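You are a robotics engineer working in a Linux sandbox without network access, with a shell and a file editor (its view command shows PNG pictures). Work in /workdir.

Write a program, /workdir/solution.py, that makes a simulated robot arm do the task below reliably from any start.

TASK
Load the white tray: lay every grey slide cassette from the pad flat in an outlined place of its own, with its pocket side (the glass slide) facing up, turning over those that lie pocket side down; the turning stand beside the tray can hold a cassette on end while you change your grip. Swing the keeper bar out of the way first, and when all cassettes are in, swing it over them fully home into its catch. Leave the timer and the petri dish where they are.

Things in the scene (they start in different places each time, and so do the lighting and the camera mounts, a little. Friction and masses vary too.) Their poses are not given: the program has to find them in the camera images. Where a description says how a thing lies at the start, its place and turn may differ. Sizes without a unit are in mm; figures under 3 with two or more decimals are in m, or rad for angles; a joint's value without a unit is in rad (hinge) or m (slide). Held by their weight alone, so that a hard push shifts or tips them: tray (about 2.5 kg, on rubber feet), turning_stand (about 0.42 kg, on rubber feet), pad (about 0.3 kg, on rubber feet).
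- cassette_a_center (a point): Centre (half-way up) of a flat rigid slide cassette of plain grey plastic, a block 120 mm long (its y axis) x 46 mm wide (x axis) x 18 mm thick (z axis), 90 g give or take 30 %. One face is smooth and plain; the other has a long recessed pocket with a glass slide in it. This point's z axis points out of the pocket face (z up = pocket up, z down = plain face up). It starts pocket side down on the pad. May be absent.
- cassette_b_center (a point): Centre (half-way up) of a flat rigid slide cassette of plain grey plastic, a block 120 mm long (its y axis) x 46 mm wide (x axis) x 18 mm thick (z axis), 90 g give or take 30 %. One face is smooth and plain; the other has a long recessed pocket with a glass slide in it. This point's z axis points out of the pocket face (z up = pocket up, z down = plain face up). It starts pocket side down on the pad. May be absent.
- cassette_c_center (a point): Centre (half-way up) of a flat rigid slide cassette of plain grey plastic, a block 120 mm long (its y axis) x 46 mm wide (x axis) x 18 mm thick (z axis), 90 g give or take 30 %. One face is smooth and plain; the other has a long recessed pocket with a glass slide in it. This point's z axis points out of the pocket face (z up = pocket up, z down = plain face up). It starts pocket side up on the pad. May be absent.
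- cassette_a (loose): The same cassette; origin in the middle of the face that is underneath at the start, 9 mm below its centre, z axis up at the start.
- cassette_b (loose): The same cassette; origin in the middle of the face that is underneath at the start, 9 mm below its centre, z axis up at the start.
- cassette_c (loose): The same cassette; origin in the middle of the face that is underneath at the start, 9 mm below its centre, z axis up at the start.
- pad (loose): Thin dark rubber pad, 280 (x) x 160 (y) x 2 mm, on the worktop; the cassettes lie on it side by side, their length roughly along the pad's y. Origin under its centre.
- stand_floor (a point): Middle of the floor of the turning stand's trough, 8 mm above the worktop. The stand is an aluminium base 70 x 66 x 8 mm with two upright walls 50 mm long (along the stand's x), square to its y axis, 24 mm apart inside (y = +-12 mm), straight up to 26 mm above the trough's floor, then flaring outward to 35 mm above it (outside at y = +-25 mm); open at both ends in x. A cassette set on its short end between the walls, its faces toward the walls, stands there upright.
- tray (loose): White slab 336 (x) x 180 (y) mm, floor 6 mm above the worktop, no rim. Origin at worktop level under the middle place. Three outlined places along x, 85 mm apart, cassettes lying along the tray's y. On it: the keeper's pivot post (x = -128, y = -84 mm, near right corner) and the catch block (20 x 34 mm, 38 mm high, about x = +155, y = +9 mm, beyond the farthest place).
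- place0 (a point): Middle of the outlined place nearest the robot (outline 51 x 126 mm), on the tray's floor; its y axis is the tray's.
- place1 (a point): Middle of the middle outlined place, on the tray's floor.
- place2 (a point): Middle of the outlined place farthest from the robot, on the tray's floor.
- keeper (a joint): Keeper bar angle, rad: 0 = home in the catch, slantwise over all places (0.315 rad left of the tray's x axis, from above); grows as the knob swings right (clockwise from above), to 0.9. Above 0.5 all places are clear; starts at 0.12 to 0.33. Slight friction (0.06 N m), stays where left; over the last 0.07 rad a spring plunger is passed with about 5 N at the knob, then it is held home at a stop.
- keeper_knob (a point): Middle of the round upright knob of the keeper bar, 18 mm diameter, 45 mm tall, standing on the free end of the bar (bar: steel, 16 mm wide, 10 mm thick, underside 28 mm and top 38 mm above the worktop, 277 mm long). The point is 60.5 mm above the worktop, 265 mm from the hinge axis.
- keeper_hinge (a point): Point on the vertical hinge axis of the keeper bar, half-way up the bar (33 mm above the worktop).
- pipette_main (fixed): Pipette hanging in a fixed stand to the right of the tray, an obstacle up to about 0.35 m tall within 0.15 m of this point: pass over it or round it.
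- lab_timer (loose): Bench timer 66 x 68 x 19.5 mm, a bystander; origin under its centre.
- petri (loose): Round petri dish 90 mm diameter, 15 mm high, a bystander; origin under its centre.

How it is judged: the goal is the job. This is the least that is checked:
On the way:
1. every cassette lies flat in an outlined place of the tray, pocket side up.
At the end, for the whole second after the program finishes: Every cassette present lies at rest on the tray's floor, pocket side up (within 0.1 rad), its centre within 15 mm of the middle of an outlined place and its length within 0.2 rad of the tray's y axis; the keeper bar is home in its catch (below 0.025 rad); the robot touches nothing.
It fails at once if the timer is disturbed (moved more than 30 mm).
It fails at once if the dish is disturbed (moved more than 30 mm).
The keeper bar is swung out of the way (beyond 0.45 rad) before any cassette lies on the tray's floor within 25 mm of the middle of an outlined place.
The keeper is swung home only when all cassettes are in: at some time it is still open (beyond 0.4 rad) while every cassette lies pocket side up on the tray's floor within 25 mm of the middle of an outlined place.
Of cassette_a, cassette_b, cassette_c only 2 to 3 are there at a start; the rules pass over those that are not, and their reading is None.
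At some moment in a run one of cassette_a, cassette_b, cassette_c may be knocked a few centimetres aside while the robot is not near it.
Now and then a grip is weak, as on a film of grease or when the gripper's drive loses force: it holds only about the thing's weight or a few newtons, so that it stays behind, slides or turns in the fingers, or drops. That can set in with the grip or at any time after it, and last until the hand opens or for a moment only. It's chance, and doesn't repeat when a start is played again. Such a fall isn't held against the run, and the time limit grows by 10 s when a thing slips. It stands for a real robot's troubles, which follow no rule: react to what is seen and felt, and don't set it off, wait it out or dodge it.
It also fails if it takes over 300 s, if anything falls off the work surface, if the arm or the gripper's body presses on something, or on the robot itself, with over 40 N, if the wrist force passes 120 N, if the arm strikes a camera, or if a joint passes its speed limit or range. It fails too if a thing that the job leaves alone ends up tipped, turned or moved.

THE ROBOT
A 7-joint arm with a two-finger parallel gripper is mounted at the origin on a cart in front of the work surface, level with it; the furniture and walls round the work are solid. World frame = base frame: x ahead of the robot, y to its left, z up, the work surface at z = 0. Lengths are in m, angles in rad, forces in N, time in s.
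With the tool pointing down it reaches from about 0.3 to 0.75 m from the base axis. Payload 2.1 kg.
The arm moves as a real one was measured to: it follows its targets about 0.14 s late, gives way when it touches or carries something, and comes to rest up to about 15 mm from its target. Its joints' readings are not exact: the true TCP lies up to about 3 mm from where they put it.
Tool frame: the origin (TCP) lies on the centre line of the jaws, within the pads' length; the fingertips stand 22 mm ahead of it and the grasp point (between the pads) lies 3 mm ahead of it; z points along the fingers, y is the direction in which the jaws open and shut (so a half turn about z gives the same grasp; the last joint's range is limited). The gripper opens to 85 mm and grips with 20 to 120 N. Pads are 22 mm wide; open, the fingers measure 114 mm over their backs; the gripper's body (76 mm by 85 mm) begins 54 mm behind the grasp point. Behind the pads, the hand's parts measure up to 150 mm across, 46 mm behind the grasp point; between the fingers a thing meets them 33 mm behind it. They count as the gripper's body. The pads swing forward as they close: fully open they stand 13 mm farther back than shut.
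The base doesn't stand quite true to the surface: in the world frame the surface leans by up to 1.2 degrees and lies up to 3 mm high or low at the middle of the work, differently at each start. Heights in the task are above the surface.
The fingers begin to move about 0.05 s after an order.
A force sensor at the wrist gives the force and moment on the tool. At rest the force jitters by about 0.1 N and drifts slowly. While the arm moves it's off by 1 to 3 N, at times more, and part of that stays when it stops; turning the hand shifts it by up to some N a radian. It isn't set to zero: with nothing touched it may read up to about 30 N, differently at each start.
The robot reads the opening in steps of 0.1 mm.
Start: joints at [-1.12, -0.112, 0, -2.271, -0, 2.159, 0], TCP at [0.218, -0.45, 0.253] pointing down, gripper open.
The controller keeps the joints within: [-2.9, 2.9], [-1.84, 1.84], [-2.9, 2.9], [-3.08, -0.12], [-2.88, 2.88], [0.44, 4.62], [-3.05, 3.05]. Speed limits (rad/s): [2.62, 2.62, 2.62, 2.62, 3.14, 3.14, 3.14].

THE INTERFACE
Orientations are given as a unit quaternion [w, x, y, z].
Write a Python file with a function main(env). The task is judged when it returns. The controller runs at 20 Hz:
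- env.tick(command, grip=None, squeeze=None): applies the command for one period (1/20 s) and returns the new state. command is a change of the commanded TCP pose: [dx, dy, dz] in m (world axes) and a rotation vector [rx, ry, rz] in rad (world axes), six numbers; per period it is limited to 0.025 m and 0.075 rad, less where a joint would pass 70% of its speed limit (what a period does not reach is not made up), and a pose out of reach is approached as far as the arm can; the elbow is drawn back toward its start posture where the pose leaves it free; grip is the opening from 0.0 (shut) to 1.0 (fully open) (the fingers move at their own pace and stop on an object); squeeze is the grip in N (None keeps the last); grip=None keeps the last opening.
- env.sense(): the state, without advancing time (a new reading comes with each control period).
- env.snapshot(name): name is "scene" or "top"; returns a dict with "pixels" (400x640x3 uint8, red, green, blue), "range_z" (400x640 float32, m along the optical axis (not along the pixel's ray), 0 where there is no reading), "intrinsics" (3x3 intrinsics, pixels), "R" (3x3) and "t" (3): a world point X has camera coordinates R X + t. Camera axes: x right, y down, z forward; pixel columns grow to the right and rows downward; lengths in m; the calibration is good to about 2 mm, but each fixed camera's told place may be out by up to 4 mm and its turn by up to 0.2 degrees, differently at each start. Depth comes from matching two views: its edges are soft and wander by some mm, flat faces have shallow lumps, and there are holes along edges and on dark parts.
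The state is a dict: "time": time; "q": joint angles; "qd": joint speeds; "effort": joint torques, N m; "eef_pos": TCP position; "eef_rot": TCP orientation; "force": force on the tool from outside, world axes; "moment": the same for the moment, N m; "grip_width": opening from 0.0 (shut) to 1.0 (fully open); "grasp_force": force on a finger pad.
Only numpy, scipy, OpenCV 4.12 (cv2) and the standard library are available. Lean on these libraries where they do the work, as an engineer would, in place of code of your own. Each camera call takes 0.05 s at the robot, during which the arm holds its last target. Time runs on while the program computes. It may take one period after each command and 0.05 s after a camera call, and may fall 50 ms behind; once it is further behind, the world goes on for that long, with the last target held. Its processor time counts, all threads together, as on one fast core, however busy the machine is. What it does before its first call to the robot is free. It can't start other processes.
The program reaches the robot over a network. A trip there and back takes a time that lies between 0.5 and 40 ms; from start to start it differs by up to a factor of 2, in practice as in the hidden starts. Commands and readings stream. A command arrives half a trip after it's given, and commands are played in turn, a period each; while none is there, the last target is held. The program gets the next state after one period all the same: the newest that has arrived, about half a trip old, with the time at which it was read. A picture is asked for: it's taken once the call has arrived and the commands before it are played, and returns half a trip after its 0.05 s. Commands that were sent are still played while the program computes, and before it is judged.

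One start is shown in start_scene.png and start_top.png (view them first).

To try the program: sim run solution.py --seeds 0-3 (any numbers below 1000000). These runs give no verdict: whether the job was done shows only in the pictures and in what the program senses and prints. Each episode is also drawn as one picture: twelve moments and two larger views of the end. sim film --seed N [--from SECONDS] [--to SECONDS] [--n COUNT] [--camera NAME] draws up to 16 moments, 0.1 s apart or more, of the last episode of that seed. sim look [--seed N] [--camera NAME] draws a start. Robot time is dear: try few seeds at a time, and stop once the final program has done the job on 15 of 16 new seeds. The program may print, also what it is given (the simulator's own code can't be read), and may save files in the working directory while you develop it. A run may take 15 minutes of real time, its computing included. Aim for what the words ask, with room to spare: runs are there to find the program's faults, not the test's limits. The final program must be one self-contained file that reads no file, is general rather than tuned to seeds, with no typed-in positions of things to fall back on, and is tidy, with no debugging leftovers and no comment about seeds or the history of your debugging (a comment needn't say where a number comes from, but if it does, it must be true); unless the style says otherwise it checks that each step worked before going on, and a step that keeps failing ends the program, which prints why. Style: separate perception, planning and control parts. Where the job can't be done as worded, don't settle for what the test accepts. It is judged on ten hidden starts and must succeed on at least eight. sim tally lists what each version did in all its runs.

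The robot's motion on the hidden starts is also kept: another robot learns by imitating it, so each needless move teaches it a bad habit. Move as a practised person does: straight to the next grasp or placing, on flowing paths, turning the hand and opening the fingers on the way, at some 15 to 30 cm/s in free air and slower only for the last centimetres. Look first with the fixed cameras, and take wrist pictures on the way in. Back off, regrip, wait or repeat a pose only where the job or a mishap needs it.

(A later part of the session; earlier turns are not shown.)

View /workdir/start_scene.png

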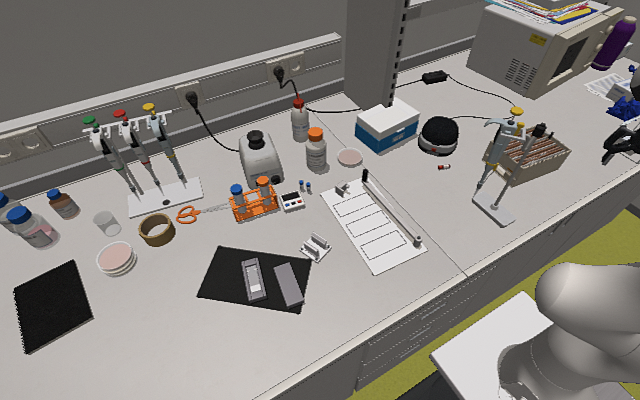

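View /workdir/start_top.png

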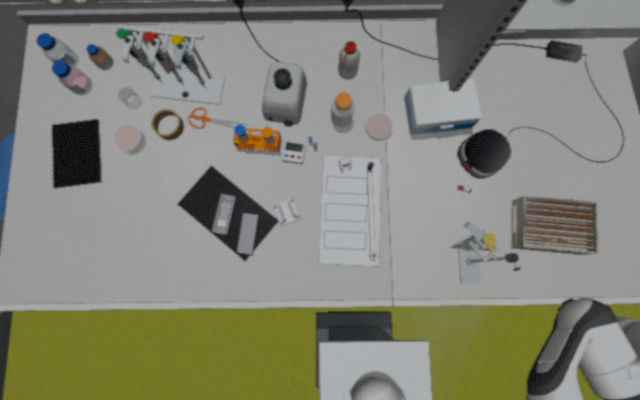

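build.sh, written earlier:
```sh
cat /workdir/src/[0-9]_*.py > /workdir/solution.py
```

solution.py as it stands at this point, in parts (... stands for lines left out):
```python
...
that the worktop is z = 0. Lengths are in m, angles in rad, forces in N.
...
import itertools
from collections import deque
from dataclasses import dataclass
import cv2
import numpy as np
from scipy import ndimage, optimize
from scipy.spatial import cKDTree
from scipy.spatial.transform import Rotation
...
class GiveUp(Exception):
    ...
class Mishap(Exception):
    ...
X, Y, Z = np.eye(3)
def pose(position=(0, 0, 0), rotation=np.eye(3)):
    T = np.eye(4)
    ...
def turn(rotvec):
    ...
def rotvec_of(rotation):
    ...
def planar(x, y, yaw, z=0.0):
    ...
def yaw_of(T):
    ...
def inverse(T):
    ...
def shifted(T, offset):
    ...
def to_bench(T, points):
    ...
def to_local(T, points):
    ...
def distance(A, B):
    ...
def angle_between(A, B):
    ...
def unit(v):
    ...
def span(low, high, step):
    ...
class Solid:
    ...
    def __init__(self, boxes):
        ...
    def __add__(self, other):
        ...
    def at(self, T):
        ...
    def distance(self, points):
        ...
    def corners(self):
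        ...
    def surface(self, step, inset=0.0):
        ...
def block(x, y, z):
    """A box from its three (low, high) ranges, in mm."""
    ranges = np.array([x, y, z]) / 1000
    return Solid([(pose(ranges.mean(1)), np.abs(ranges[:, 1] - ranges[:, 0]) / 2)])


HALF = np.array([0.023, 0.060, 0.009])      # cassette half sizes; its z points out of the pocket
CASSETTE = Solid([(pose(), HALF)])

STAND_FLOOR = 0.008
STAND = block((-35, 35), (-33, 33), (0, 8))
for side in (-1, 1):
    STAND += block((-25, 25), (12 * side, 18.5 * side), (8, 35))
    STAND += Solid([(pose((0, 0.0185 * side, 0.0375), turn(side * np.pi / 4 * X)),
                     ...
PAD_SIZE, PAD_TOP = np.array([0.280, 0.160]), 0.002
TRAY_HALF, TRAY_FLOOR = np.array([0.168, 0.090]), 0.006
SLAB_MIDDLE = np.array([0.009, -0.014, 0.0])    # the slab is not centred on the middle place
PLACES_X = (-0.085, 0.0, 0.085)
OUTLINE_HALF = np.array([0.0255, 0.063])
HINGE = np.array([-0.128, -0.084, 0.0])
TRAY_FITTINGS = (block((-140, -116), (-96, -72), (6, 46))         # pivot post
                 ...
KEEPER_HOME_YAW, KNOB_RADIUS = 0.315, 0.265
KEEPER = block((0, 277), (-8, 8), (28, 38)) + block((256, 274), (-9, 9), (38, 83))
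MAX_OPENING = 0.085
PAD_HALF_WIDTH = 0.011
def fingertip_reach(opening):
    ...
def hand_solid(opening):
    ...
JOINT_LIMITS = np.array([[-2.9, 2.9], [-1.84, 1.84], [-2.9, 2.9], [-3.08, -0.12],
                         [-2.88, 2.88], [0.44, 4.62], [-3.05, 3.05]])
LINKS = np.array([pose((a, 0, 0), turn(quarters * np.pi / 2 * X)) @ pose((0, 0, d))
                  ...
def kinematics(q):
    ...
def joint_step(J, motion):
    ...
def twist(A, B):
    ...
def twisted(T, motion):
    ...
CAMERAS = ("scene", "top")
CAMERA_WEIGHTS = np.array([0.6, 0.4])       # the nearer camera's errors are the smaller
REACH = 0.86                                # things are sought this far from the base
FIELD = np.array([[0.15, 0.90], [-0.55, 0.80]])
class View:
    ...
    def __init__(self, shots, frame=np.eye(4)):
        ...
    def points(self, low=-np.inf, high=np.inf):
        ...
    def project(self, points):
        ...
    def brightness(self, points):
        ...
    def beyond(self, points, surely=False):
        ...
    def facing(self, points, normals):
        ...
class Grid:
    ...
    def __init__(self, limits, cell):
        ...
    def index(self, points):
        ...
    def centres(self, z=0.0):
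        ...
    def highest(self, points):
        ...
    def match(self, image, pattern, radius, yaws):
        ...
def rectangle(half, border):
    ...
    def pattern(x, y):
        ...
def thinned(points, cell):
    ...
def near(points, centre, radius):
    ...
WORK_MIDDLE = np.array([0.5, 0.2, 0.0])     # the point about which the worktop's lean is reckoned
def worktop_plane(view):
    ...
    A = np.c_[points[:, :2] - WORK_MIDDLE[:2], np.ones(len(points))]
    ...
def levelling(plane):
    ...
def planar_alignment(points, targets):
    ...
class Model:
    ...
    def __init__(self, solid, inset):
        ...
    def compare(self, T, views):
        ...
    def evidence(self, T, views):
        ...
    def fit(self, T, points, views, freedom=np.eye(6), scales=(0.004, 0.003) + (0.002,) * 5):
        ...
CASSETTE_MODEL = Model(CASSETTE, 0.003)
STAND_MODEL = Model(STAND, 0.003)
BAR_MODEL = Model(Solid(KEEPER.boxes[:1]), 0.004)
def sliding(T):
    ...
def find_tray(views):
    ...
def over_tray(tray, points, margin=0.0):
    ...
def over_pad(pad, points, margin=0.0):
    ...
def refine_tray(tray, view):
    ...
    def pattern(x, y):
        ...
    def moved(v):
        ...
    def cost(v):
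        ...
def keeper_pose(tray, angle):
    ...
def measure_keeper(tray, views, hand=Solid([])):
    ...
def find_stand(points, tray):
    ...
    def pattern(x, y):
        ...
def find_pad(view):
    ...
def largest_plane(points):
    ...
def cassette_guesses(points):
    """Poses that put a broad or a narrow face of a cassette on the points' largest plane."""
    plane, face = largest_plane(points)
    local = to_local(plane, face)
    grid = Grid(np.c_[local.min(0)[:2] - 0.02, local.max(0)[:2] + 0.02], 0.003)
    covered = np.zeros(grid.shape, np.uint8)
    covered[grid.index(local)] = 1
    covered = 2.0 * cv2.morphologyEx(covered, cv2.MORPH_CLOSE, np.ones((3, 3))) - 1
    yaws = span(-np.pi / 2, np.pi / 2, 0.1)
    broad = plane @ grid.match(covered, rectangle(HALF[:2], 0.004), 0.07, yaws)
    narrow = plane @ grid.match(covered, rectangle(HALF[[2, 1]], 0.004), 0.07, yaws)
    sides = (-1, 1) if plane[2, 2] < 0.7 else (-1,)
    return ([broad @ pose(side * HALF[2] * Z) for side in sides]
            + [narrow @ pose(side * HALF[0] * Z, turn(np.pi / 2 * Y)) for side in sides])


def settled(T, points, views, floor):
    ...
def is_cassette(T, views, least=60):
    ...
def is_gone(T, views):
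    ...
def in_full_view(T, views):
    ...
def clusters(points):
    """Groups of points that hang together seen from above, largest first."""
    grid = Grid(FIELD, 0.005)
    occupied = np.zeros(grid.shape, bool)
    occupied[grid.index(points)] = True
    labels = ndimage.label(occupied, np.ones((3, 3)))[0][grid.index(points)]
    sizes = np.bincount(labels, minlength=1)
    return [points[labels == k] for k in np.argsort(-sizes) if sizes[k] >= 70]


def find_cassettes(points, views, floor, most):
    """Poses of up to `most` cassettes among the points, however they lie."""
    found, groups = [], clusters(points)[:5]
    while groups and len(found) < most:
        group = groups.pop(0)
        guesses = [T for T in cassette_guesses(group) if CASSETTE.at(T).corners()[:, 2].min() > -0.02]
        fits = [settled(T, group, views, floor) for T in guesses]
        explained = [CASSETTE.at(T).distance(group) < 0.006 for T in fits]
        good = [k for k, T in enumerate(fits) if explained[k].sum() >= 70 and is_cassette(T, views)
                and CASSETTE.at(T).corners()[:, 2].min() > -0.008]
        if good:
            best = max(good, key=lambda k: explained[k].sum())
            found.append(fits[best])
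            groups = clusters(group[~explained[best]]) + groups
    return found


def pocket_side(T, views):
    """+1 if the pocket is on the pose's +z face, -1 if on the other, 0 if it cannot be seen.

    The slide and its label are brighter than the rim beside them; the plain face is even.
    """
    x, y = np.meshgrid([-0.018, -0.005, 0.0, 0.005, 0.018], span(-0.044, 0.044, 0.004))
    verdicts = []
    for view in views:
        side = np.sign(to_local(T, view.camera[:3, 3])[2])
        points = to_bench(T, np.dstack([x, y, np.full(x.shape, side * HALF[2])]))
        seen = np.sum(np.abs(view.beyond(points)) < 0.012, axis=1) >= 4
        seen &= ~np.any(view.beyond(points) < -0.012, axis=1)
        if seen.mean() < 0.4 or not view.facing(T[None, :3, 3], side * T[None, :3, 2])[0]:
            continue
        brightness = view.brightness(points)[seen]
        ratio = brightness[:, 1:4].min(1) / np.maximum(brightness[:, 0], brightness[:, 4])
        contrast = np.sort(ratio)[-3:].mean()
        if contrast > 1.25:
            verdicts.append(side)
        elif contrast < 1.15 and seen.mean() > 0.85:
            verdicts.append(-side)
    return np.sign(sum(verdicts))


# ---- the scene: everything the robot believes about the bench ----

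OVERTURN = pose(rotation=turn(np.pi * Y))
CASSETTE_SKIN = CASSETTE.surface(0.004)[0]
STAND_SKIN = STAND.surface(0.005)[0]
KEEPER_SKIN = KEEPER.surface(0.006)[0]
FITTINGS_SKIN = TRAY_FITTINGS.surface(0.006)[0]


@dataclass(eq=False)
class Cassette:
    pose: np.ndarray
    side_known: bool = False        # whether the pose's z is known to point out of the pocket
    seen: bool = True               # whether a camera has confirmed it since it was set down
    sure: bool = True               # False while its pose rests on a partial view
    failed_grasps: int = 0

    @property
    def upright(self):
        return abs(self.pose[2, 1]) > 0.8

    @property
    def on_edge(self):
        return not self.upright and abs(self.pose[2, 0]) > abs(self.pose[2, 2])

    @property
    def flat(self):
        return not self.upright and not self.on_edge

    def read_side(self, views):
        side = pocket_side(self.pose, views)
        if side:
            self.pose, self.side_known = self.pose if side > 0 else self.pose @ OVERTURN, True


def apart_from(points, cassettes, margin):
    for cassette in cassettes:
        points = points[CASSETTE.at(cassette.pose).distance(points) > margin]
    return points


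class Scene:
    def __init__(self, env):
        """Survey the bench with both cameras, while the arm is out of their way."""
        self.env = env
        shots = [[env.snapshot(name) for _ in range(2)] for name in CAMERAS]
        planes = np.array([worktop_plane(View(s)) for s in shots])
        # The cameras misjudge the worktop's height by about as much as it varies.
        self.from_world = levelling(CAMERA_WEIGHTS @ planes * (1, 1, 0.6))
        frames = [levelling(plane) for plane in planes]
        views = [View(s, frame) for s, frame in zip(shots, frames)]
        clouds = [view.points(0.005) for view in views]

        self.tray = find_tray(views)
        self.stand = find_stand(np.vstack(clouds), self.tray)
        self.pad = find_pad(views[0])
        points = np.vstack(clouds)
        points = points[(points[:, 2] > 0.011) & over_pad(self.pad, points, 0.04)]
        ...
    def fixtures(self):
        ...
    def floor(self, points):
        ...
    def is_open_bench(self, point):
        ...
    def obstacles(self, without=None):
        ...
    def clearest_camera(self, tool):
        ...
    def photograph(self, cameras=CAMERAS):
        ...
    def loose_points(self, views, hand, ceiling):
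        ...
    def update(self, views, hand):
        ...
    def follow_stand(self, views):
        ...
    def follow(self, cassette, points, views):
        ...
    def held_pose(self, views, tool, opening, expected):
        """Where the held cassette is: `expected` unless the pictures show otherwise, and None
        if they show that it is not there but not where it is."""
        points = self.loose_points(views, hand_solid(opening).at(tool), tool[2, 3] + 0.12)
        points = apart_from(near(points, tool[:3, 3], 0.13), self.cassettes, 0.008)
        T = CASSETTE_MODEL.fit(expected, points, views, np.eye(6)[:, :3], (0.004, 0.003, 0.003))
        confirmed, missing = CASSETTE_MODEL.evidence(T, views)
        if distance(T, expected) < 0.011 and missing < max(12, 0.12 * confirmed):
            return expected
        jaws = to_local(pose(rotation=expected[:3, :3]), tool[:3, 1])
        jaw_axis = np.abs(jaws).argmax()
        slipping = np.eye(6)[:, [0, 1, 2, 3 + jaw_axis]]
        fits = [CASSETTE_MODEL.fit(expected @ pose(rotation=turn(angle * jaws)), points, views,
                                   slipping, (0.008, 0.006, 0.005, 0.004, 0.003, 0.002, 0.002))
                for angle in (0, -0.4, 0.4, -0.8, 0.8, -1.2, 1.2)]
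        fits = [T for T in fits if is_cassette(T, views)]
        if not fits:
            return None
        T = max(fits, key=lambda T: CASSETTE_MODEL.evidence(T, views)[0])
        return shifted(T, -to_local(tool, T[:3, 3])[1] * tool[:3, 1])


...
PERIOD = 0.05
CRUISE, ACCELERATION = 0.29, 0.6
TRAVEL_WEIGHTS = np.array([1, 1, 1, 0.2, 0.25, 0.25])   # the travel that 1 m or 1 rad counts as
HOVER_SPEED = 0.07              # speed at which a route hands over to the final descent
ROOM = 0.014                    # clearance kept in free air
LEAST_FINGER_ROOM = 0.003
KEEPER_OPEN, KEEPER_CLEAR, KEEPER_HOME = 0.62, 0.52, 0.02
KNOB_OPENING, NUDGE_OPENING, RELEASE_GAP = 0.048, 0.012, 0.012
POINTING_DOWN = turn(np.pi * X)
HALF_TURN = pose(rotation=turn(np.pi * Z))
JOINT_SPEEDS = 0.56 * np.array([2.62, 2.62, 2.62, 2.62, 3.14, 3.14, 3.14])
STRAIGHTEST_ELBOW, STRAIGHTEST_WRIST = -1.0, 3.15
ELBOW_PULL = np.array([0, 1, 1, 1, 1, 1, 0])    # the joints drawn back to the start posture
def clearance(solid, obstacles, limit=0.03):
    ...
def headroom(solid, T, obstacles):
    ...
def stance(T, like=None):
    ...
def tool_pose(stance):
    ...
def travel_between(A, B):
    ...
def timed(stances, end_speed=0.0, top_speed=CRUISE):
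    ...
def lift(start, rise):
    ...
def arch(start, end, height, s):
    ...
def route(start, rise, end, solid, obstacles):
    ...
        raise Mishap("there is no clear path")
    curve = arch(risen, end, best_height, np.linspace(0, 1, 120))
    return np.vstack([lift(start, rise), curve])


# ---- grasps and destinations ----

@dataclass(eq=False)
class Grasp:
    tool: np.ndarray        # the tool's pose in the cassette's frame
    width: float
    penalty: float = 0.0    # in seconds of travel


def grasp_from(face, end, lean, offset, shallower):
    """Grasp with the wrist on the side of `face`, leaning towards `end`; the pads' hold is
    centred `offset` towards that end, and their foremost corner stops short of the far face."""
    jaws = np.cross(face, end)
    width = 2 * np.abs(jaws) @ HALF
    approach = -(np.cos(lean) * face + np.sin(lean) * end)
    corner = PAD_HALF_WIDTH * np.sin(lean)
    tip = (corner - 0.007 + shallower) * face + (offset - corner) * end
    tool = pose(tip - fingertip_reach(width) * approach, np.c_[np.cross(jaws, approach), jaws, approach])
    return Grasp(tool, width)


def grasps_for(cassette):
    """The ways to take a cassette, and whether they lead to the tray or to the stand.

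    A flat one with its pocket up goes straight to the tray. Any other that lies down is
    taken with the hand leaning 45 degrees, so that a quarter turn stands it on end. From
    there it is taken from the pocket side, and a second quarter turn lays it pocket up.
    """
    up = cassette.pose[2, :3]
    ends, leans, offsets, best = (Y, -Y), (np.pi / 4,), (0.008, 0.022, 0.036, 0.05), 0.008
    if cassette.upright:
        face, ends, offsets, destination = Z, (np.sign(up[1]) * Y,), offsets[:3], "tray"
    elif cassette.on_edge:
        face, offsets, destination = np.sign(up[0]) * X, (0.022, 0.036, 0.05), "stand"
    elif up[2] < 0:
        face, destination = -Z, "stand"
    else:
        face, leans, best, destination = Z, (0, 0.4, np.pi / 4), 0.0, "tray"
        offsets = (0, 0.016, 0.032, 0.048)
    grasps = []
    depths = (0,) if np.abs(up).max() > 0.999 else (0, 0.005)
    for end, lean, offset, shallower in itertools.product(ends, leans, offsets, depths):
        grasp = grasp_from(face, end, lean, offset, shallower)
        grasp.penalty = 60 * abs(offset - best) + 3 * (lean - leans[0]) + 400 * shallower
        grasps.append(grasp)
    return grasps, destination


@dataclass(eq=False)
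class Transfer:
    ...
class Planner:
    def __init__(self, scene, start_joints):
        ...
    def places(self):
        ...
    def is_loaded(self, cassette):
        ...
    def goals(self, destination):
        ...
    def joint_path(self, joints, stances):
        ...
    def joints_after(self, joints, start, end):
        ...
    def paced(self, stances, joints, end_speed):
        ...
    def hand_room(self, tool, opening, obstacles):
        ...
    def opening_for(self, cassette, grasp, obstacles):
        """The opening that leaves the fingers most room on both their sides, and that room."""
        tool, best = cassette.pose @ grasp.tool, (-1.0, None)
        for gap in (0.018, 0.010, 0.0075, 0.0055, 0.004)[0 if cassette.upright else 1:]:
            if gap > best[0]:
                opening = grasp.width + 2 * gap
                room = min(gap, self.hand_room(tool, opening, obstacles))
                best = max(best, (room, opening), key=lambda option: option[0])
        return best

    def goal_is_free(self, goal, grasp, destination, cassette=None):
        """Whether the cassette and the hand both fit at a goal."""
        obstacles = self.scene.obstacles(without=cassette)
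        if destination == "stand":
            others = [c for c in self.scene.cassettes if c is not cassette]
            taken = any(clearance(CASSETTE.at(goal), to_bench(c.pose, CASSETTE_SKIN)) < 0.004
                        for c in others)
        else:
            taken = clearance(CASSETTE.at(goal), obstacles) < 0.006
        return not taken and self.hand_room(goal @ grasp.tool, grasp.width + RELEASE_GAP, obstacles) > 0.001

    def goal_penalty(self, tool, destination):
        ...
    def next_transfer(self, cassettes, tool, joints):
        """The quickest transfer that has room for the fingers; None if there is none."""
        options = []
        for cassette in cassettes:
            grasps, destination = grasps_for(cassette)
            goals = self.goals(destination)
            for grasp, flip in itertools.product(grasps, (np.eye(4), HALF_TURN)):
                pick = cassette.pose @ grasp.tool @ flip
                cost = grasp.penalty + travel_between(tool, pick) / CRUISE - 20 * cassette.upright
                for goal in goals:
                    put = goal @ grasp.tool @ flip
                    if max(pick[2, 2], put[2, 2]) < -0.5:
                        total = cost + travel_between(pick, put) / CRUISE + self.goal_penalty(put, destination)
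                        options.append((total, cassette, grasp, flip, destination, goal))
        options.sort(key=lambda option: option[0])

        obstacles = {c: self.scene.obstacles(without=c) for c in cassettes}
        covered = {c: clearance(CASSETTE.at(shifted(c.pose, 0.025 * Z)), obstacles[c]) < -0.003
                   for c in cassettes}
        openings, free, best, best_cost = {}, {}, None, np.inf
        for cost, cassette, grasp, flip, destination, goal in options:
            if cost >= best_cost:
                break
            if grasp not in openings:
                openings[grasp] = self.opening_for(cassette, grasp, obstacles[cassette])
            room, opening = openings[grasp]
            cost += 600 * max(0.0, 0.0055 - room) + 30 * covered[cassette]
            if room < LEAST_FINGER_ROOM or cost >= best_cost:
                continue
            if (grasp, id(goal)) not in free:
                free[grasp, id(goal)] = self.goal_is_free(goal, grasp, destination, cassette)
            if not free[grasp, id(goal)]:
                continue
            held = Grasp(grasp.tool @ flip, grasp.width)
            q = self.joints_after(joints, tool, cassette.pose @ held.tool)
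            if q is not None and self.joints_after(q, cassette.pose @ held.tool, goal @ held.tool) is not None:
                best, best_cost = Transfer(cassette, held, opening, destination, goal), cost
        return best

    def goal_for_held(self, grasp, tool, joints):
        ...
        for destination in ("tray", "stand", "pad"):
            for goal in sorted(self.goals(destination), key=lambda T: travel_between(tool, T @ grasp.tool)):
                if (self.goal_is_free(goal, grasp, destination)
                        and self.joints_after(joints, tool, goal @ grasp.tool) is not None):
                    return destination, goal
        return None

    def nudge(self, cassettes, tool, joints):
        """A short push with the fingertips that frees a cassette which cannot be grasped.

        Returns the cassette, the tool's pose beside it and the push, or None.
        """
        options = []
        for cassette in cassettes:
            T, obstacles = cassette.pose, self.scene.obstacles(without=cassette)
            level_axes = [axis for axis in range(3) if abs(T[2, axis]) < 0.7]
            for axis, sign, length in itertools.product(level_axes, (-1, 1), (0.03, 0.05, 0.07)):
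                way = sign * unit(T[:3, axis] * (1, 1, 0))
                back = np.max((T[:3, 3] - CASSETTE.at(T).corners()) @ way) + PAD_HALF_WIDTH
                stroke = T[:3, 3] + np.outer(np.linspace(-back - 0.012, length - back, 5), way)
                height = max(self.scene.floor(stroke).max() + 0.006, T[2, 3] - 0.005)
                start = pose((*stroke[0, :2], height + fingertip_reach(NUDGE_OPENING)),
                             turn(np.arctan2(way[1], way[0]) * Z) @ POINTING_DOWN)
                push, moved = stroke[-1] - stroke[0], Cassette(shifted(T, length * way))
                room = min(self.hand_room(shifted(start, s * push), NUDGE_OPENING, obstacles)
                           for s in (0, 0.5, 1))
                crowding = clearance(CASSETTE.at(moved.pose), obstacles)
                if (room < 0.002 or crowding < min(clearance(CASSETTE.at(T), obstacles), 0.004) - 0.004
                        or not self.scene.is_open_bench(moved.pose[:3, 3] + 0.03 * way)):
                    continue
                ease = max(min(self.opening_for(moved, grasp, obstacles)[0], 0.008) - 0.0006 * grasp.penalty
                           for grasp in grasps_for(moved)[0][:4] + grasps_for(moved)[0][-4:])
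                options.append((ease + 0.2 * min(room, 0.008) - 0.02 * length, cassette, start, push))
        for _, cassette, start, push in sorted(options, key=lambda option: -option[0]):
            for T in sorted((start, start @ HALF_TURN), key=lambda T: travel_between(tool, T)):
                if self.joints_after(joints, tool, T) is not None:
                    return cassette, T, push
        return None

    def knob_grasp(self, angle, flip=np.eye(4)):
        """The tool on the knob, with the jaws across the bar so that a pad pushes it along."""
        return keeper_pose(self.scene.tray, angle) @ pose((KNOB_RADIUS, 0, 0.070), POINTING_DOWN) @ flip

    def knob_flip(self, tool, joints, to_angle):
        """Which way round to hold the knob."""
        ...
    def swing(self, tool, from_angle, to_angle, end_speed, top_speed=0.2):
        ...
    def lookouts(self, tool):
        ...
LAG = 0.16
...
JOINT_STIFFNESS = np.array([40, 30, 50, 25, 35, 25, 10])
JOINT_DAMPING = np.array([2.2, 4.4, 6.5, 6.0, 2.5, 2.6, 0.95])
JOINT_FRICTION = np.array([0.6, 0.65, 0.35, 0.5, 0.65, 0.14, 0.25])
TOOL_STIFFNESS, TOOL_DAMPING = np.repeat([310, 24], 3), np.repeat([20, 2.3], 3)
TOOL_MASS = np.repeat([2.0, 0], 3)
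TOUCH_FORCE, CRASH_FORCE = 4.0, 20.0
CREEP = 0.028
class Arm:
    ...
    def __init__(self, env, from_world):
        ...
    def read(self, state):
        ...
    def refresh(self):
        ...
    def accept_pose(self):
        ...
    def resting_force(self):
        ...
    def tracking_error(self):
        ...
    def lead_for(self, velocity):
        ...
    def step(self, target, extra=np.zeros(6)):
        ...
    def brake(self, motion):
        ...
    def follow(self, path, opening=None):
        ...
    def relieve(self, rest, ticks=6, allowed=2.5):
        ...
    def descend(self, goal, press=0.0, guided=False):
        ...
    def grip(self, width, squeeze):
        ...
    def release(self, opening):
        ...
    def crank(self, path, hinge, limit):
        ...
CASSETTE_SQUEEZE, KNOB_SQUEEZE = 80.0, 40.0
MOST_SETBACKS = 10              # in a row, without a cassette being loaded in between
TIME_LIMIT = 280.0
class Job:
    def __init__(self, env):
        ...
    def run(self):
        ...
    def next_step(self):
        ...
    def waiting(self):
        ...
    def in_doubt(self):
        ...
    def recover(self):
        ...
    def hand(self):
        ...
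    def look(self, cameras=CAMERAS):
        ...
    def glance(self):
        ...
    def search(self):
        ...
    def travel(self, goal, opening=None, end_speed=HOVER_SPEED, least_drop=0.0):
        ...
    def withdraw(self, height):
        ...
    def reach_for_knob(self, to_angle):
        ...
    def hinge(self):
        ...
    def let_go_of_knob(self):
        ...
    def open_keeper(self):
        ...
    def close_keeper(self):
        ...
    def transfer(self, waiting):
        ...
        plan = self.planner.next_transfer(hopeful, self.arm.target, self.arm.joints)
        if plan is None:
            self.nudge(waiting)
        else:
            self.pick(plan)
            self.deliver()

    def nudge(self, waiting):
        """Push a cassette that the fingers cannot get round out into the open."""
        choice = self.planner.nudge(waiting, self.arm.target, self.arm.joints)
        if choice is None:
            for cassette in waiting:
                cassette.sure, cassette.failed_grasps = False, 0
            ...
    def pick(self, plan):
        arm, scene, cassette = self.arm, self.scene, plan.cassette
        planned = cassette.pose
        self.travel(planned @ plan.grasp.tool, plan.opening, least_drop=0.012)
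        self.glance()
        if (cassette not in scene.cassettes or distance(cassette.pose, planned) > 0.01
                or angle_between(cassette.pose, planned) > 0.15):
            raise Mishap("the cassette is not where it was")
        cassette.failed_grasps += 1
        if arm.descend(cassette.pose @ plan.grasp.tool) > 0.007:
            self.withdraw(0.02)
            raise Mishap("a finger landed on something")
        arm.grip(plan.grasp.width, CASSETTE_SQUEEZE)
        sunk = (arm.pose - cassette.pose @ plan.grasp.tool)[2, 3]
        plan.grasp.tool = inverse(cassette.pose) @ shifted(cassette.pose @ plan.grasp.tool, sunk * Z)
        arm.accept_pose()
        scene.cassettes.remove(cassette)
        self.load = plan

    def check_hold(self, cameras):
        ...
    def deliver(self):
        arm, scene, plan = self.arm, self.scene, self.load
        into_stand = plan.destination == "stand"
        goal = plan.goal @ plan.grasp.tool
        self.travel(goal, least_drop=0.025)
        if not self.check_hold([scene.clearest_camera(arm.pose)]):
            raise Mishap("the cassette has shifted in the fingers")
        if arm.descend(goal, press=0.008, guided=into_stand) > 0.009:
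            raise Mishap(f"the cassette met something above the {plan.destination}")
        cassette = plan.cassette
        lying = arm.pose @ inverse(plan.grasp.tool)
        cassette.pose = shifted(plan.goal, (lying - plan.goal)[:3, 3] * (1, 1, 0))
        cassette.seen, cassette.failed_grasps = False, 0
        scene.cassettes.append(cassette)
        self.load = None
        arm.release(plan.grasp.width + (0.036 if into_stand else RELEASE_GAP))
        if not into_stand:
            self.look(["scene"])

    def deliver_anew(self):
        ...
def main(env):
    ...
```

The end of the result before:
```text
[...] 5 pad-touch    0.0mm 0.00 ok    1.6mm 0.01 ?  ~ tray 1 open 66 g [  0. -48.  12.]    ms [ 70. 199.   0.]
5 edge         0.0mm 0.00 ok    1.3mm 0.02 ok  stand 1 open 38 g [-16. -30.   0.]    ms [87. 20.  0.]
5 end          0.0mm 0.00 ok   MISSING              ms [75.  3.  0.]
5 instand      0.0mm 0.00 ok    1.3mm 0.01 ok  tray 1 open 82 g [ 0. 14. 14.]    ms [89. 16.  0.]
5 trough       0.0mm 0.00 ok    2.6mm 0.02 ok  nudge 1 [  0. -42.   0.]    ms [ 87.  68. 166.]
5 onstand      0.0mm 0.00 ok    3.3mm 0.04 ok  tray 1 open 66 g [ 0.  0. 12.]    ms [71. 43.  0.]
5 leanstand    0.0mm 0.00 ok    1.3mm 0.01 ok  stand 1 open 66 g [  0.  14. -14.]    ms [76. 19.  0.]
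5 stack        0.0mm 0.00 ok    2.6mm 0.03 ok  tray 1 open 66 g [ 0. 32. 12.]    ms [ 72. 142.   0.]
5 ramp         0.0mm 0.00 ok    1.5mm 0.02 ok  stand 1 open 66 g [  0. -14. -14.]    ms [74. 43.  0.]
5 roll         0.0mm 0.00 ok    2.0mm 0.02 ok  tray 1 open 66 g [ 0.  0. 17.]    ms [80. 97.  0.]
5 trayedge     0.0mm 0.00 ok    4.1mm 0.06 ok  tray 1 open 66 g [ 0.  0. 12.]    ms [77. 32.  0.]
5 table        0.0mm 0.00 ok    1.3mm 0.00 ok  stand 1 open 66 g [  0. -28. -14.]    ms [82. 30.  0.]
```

```bash
cd /workdir; python3 - <<'E'
def rep(a,b):
    global s
    assert a in s,a
    s=s.replace(a,b)
p='src/2_perception.py'; s=open(p).read()
rep('''    """Poses that put a broad or a narrow face of a cassette on the points' largest plane."""
''','''    """Poses that put a broad or a narrow face of a cassette on the points' largest plane,
    and one that stands it on end under their top."""
''')
rep("""    return ([broad @ pose(side * HALF[2] * Z) for side in sides]
            + [narrow @ pose(side * HALF[0] * Z, turn(np.pi / 2 * Y)) for side in sides])
""","""    guesses = [broad @ pose(side * HALF[2] * Z) for side in sides]
    guesses += [narrow @ pose(side * HALF[0] * Z, turn(np.pi / 2 * Y)) for side in sides]
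    top = points[points[:, 2] > 2 * HALF[1] - 0.008]
    if len(top) > 10:
        x, y = np.linalg.eigh(np.cov(top[:, :2].T))[1][:, 1]
        guesses.append(planar(*top.mean(0)[:2], np.arctan2(y, x), np.median(top[:, 2]) - HALF[1])
                       @ pose(rotation=turn(np.pi / 2 * X)))
    return guesses
""")
rep("sizes[k] >= 70","sizes[k] >= 50")
rep("explained[k].sum() >= 70 and is_cassette(T, views)\n","explained[k].sum() >= 50\n                and is_cassette(T, views, 25 if T[2, 3] > 0.055 else 60)\n")
rep("""    @property
    def on_edge(self):
        return not self.upright and abs(self.pose[2, 0]) > abs(self.pose[2, 2])

    @property
    def flat(self):
        return not self.upright and not self.on_edge
""","""    @property
    def flat(self):
        return not self.upright and abs(self.pose[2, 2]) > abs(self.pose[2, 0])
""")
rep("""        jaws = to_local(pose(rotation=expected[:3, :3]), tool[:3, 1])
        jaw_axis = np.abs(jaws).argmax()
        slipping = np.eye(6)[:, [0, 1, 2, 3 + jaw_axis]]
        fits = [CASSETTE_MODEL.fit(expected @ pose(rotation=turn(angle * jaws)), points, views,""","""        slipping = np.eye(6)[:, :4]     # any shift, and a turn about the jaws' axis
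        fits = [CASSETTE_MODEL.fit(expected @ pose(rotation=turn(angle * X)), points, views,""")
open(p,'w').write(s)

p='src/3_planning.py'; s=open(p).read()
a=s.index("@dataclass(eq=False)\nclass Grasp"); b=s.index("@dataclass(eq=False)\nclass Transfer")
s=s[:a]+'''@dataclass(eq=False)
class Grasp:
    """A hold across the cassette's width."""
    tool: np.ndarray        # the tool's pose in the cassette's frame
    penalty: float = 0.0    # in seconds of travel


def grasp_from(face, end, lean, offset, shortfall):
    """The tool's pose with the wrist on the side of `face`, leaning towards `end`. The pads'
    hold is centred `offset` towards that end, and stops `shortfall` before the far face."""
    jaws = np.cross(face, end)
    approach = -(np.cos(lean) * face + np.sin(lean) * end)
    corner = PAD_HALF_WIDTH * np.sin(lean)
    tip = (corner + shortfall - HALF[2]) * face + (offset - corner) * end
    return pose(tip - fingertip_reach(WIDTH) * approach, np.c_[np.cross(jaws, approach), jaws, approach])


def grasps_for(cassette):
    """The ways to take a cassette, and whether they lead to the tray or to the stand.

    One that lies pocket up goes straight to the tray. One that lies pocket down is taken
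    with the hand leaning 45 degrees, so that a quarter turn stands it on end. From there it
    is taken from the pocket side, and a second quarter turn lays it pocket up.
    """
    up = cassette.pose[2, :3]
    face, ends, leans, offsets = Z, (Y, -Y), (np.pi / 4,), (0.008, 0.022, 0.036, 0.05)
    if cassette.upright:
        ends = (np.sign(up[1]) * Y,)
    elif not cassette.flat:
        ends = ()
    elif up[2] < 0:
        face = -Z
    else:
        leans, offsets = (0, 0.4, np.pi / 4), (0, 0.016, 0.032, 0.048)
    on_floor = abs(up[2]) > 0.999 and cassette.pose[2, 3] < 0.02
    shortfalls = (0.002,) if on_floor else (0.002, 0.007)
    grasps = [Grasp(grasp_from(face, end, lean, offset, shortfall),
                    60 * (offset - offsets[0]) + 3 * (lean - leans[0]) + 400 * (shortfall - 0.002))
              for end, lean, offset, shortfall in itertools.product(ends, leans, offsets, shortfalls)]
    return grasps, "tray" if face is Z else "stand"


'''+s[b:]
s=s.replace("grasp.width","WIDTH").replace("Grasp(grasp.tool @ flip, WIDTH)","Grasp(grasp.tool @ flip)")
rep("""        options = []
        for cassette in cassettes:
            grasps, destination""","""        obstacles = {c: self.scene.obstacles(without=c) for c in cassettes}
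        options = []
        for cassette in cassettes:
            if clearance(CASSETTE.at(shifted(cassette.pose, 0.02 * Z)), obstacles[cassette]) < -0.005:
                continue    # something lies on it
            grasps, destination""")
rep("""        obstacles = {c: self.scene.obstacles(without=c) for c in cassettes}
        covered = {c: clearance(CASSETTE.at(shifted(c.pose, 0.025 * Z)), obstacles[c]) < -0.003
                   for c in cassettes}
""","")
rep(" + 30 * covered[cassette]","")
a=s.index("    def nudge("); b=s.index("    def knob_grasp(")
s=s[:a]+'''    def pushes(self, cassette):
        """The fingertip pushes that have room, as (merit, tool pose beside the cassette, stroke).

        One that lies flat is slid to where it can be grasped. Any other is pushed near its
        top, to topple it, and best from its pocket side.
        """
        T, obstacles = cassette.pose, self.scene.obstacles(without=cassette)
        corners = CASSETTE.at(T).corners()
        least_room = min(clearance(CASSETTE.at(T), obstacles), 0.004) - 0.005
        for axis, sign in itertools.product(np.flatnonzero(np.abs(T[2, :3]) < 0.7), (-1, 1)):
            way = sign * unit(T[:3, axis] * (1, 1, 0))
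            back = np.max((T[:3, 3] - corners) @ way) + PAD_HALF_WIDTH
            for length in (0.015, 0.03, 0.05, 0.07, 0.09):
                stroke = T[:3, 3] + np.outer(np.linspace(-back - 0.012, length - back, 5), way)
                height = max(self.scene.floor(stroke).max() + 0.006,
                             T[2, 3] - 0.005 if cassette.flat else corners[:, 2].max() - 0.009)
                start = pose((*stroke[0, :2], height + fingertip_reach(NUDGE_OPENING)),
                             turn(np.arctan2(way[1], way[0]) * Z) @ POINTING_DOWN)
                push, moved = stroke[-1] - stroke[0], Cassette(shifted(T, length * way))
                room = min(self.hand_room(at, NUDGE_OPENING, obstacles) for at in (start, shifted(start, push)))
                around = clearance(CASSETTE.at(moved.pose), obstacles)
                if room < 0.001 or around < least_room or not self.scene.is_open_bench(moved.pose[:3, 3]):
                    break
                if cassette.flat:
                    merit = max(min(self.opening_for(moved, grasp, obstacles)[0], 0.008) - 0.0006 * grasp.penalty
                                for grasp in grasps_for(moved)[0] if grasp.penalty < 3)
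                else:
                    merit = 0.3 * min(around, 0.01) + (axis == 2) * (0.01 - 0.001 * sign)
                if length > 0.02:
                    yield merit + 0.2 * min(room, 0.008) - 0.02 * length, start, push

    def nudge(self, cassettes, tool, joints):
        """The best push for cassettes that cannot be grasped: (cassette, tool pose, stroke)."""
        options = [(c, *push) for c in cassettes for push in self.pushes(c)]
        for cassette, _, start, push in sorted(options, key=lambda option: -option[1]):
            for T in sorted((start, start @ HALF_TURN), key=lambda T: travel_between(tool, T)):
                if self.joints_after(joints, tool, T) is not None:
                    return cassette, T, push
        return None

'''+s[b:]
open(p,'w').write(s)
p='src/5_job.py'; s=open(p).read()
s=s.replace("plan.grasp.width","WIDTH")
open(p,'w').write(s)
p='src/1_geometry.py'; s=open(p).read()
rep("CASSETTE = Solid(","WIDTH = 2 * HALF[0]\nCASSETTE = Solid(")
open(p,'w').write(s)
E
sh dev/build.sh; export OMP_NUM_THREADS=1 OPENBLAS_NUM_THREADS=1; python3 dev/synth.py 0 0 1 3 5 | grep -E "end|edge |trough|stack|touch|\?|MISS|NO P"; sed -i 's/^        if contrast > 1.25:/        print("   c",contrast,seen.mean(),side)\n&/' solution.py;  python3 dev/synth.py 0 0 1 | grep -B3 "1 pad-touch"; sh dev/build.sh
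```

```text
0 tray-touch   0.0mm 0.00 ok    3.4mm 0.02 ok  nudge 1 [  0. 102.   0.]    ms [ 57. 236. 666.]
0 pad-touch    0.0mm 0.00 ok    1.7mm 0.00 ok  stand 1 open 66 g [  0.  56. -14.]    ms [ 85. 141.   0.]
0 edge         0.0mm 0.00 ok    1.2mm 0.00 ?  ~ nudge 1 [ -0.  -0. -42.]    ms [74.  4. 71.]
0 end          0.0mm 0.00 ok    0.2mm 0.01 ?  ~ nudge 1 [ -0.   0. -42.]    ms [ 83. 249.  55.]
0 trough       0.0mm 0.00 ok    1.5mm 0.00 ?   nudge 1 [ -0. -42.   0.]    ms [86.  3. 47.]
0 stack        0.0mm 0.00 ok    1.2mm 0.03 ok  nudge 1 [ 0. 62. -0.]    ms [ 77. 271. 749.]
0 trayedge     0.0mm 0.00 ok    3.9mm 0.06 ok  tray 1 open 66 g [ 0.  0. 12.]    ms [83. 32.  0.]
1 tray-touch   0.0mm 0.00 ok    0.7mm 0.00 ok  tray 1 open 54 g [ 0. 48. 12.]    ms [ 55. 165.   0.]
1 pad-touch    0.0mm 0.00 ok    0.5mm 0.01 ?   stand 0 open 66 g [  0.  56. -14.]    ms [ 76. 165.   0.]
1 edge         0.0mm 0.00 ok    1.2mm 0.02 ?  ~ nudge 1 [  0.  -0. -42.]    ms [86.  4. 69.]
1 end          0.0mm 0.00 ok    2.1mm 0.03 ?  ~ nudge 1 [ -0.  -0. -42.]    ms [ 79. 204.  42.]
1 trough       0.0mm 0.00 ok    1.4mm 0.02 ok  nudge 1 [ -0. -42.   0.]    ms [96.  3. 40.]
1 stack        0.0mm 0.00 ok    1.3mm 0.03 ok  nudge 1 [  0. -42.   0.]    ms [ 69. 237. 852.]
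1 trayedge     0.0mm 0.00 ok    4.4mm 0.06 ok  tray 1 open 66 g [ 0.  0. 12.]    ms [72. 29.  0.]
3 tray-touch   0.0mm 0.00 ok    1.2mm 0.01 ok  nudge 1 [  0. -82.   0.]    ms [ 53. 238. 654.]
3 pad-touch    0.0mm 0.00 ok    2.7mm 0.01 ?   stand 0 open 66 g [  0. -56. -14.]    ms [ 75. 174.   0.]
3 edge         0.0mm 0.00 ok    1.1mm 0.02 ?  ~ nudge 1 [ -0.  -0. -42.]    ms [71.  3. 61.]
3 end          0.0mm 0.00 ok    1.2mm 0.02 ok  nudge 1 [ -0.   0. -42.]    ms [ 77. 192.  46.]
3 trough       0.0mm 0.00 ok    1.0mm 0.00 ok  nudge 1 [ -0. -42.  -0.]    ms [81.  4. 41.]
3 stack        0.0mm 0.00 ok    2.5mm 0.02 ok  tray 1 open 66 g [ 0.  0. 17.]    ms [ 73. 114.   0.]
3 roll         0.0mm 0.00 ok    1.5mm 0.04 ?   tray 1 open 66 g [ 0.  0. 17.]    ms [ 86. 103.   0.]
3 trayedge     0.0mm 0.00 ok    4.4mm 0.06 ok  tray 1 open 66 g [ 0.  0. 12.]    ms [77. 39.  0.]
5 tray-touch   0.0mm 0.00 ok    3.3mm 0.02 ok  nudge 1 [-0. 82.  0.]    ms [ 78. 230. 626.]
5 pad-touch    0.0mm 0.00 ok    1.6mm 0.01 ?  ~ tray 1 open 66 g [  0. -48.  12.]    ms [ 71. 195.   0.]
5 edge         0.0mm 0.00 ok    1.3mm 0.02 ok  nudge 1 [ -0.  -0. -42.]    ms [97.  4. 69.]
5 end          0.0mm 0.00 ok   MISSING              ms [74.  3.  0.]
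5 trough       0.0mm 0.00 ok    2.6mm 0.02 ok  nudge 1 [  0. -42.   0.]    ms [75.  3. 43.]
5 stack        0.0mm 0.00 ok    2.6mm 0.03 ok  tray 1 open 66 g [ 0.  0. 17.]    ms [ 76. 118.   0.]
5 trayedge     0.0mm 0.00 ok    4.1mm 0.06 ok  tray 1 open 66 g [ 0.  0. 12.]    ms [78. 32.  0.]
1 tray-knock   0.0mm 0.00 ok    1.4mm 0.01 ok  tray 1 open 57 g [ 0.  0. 12.]    ms [73. 41.  0.]
   c 1.0015936 0.7391304347826086 1.0
   c 1.0 0.6521739130434783 1.0
1 pad-touch    0.0mm 0.00 ok    0.5mm 0.01 ?   stand 0 open 66 g [  0.  56. -14.]    ms [ 78. 164.   0.]
```

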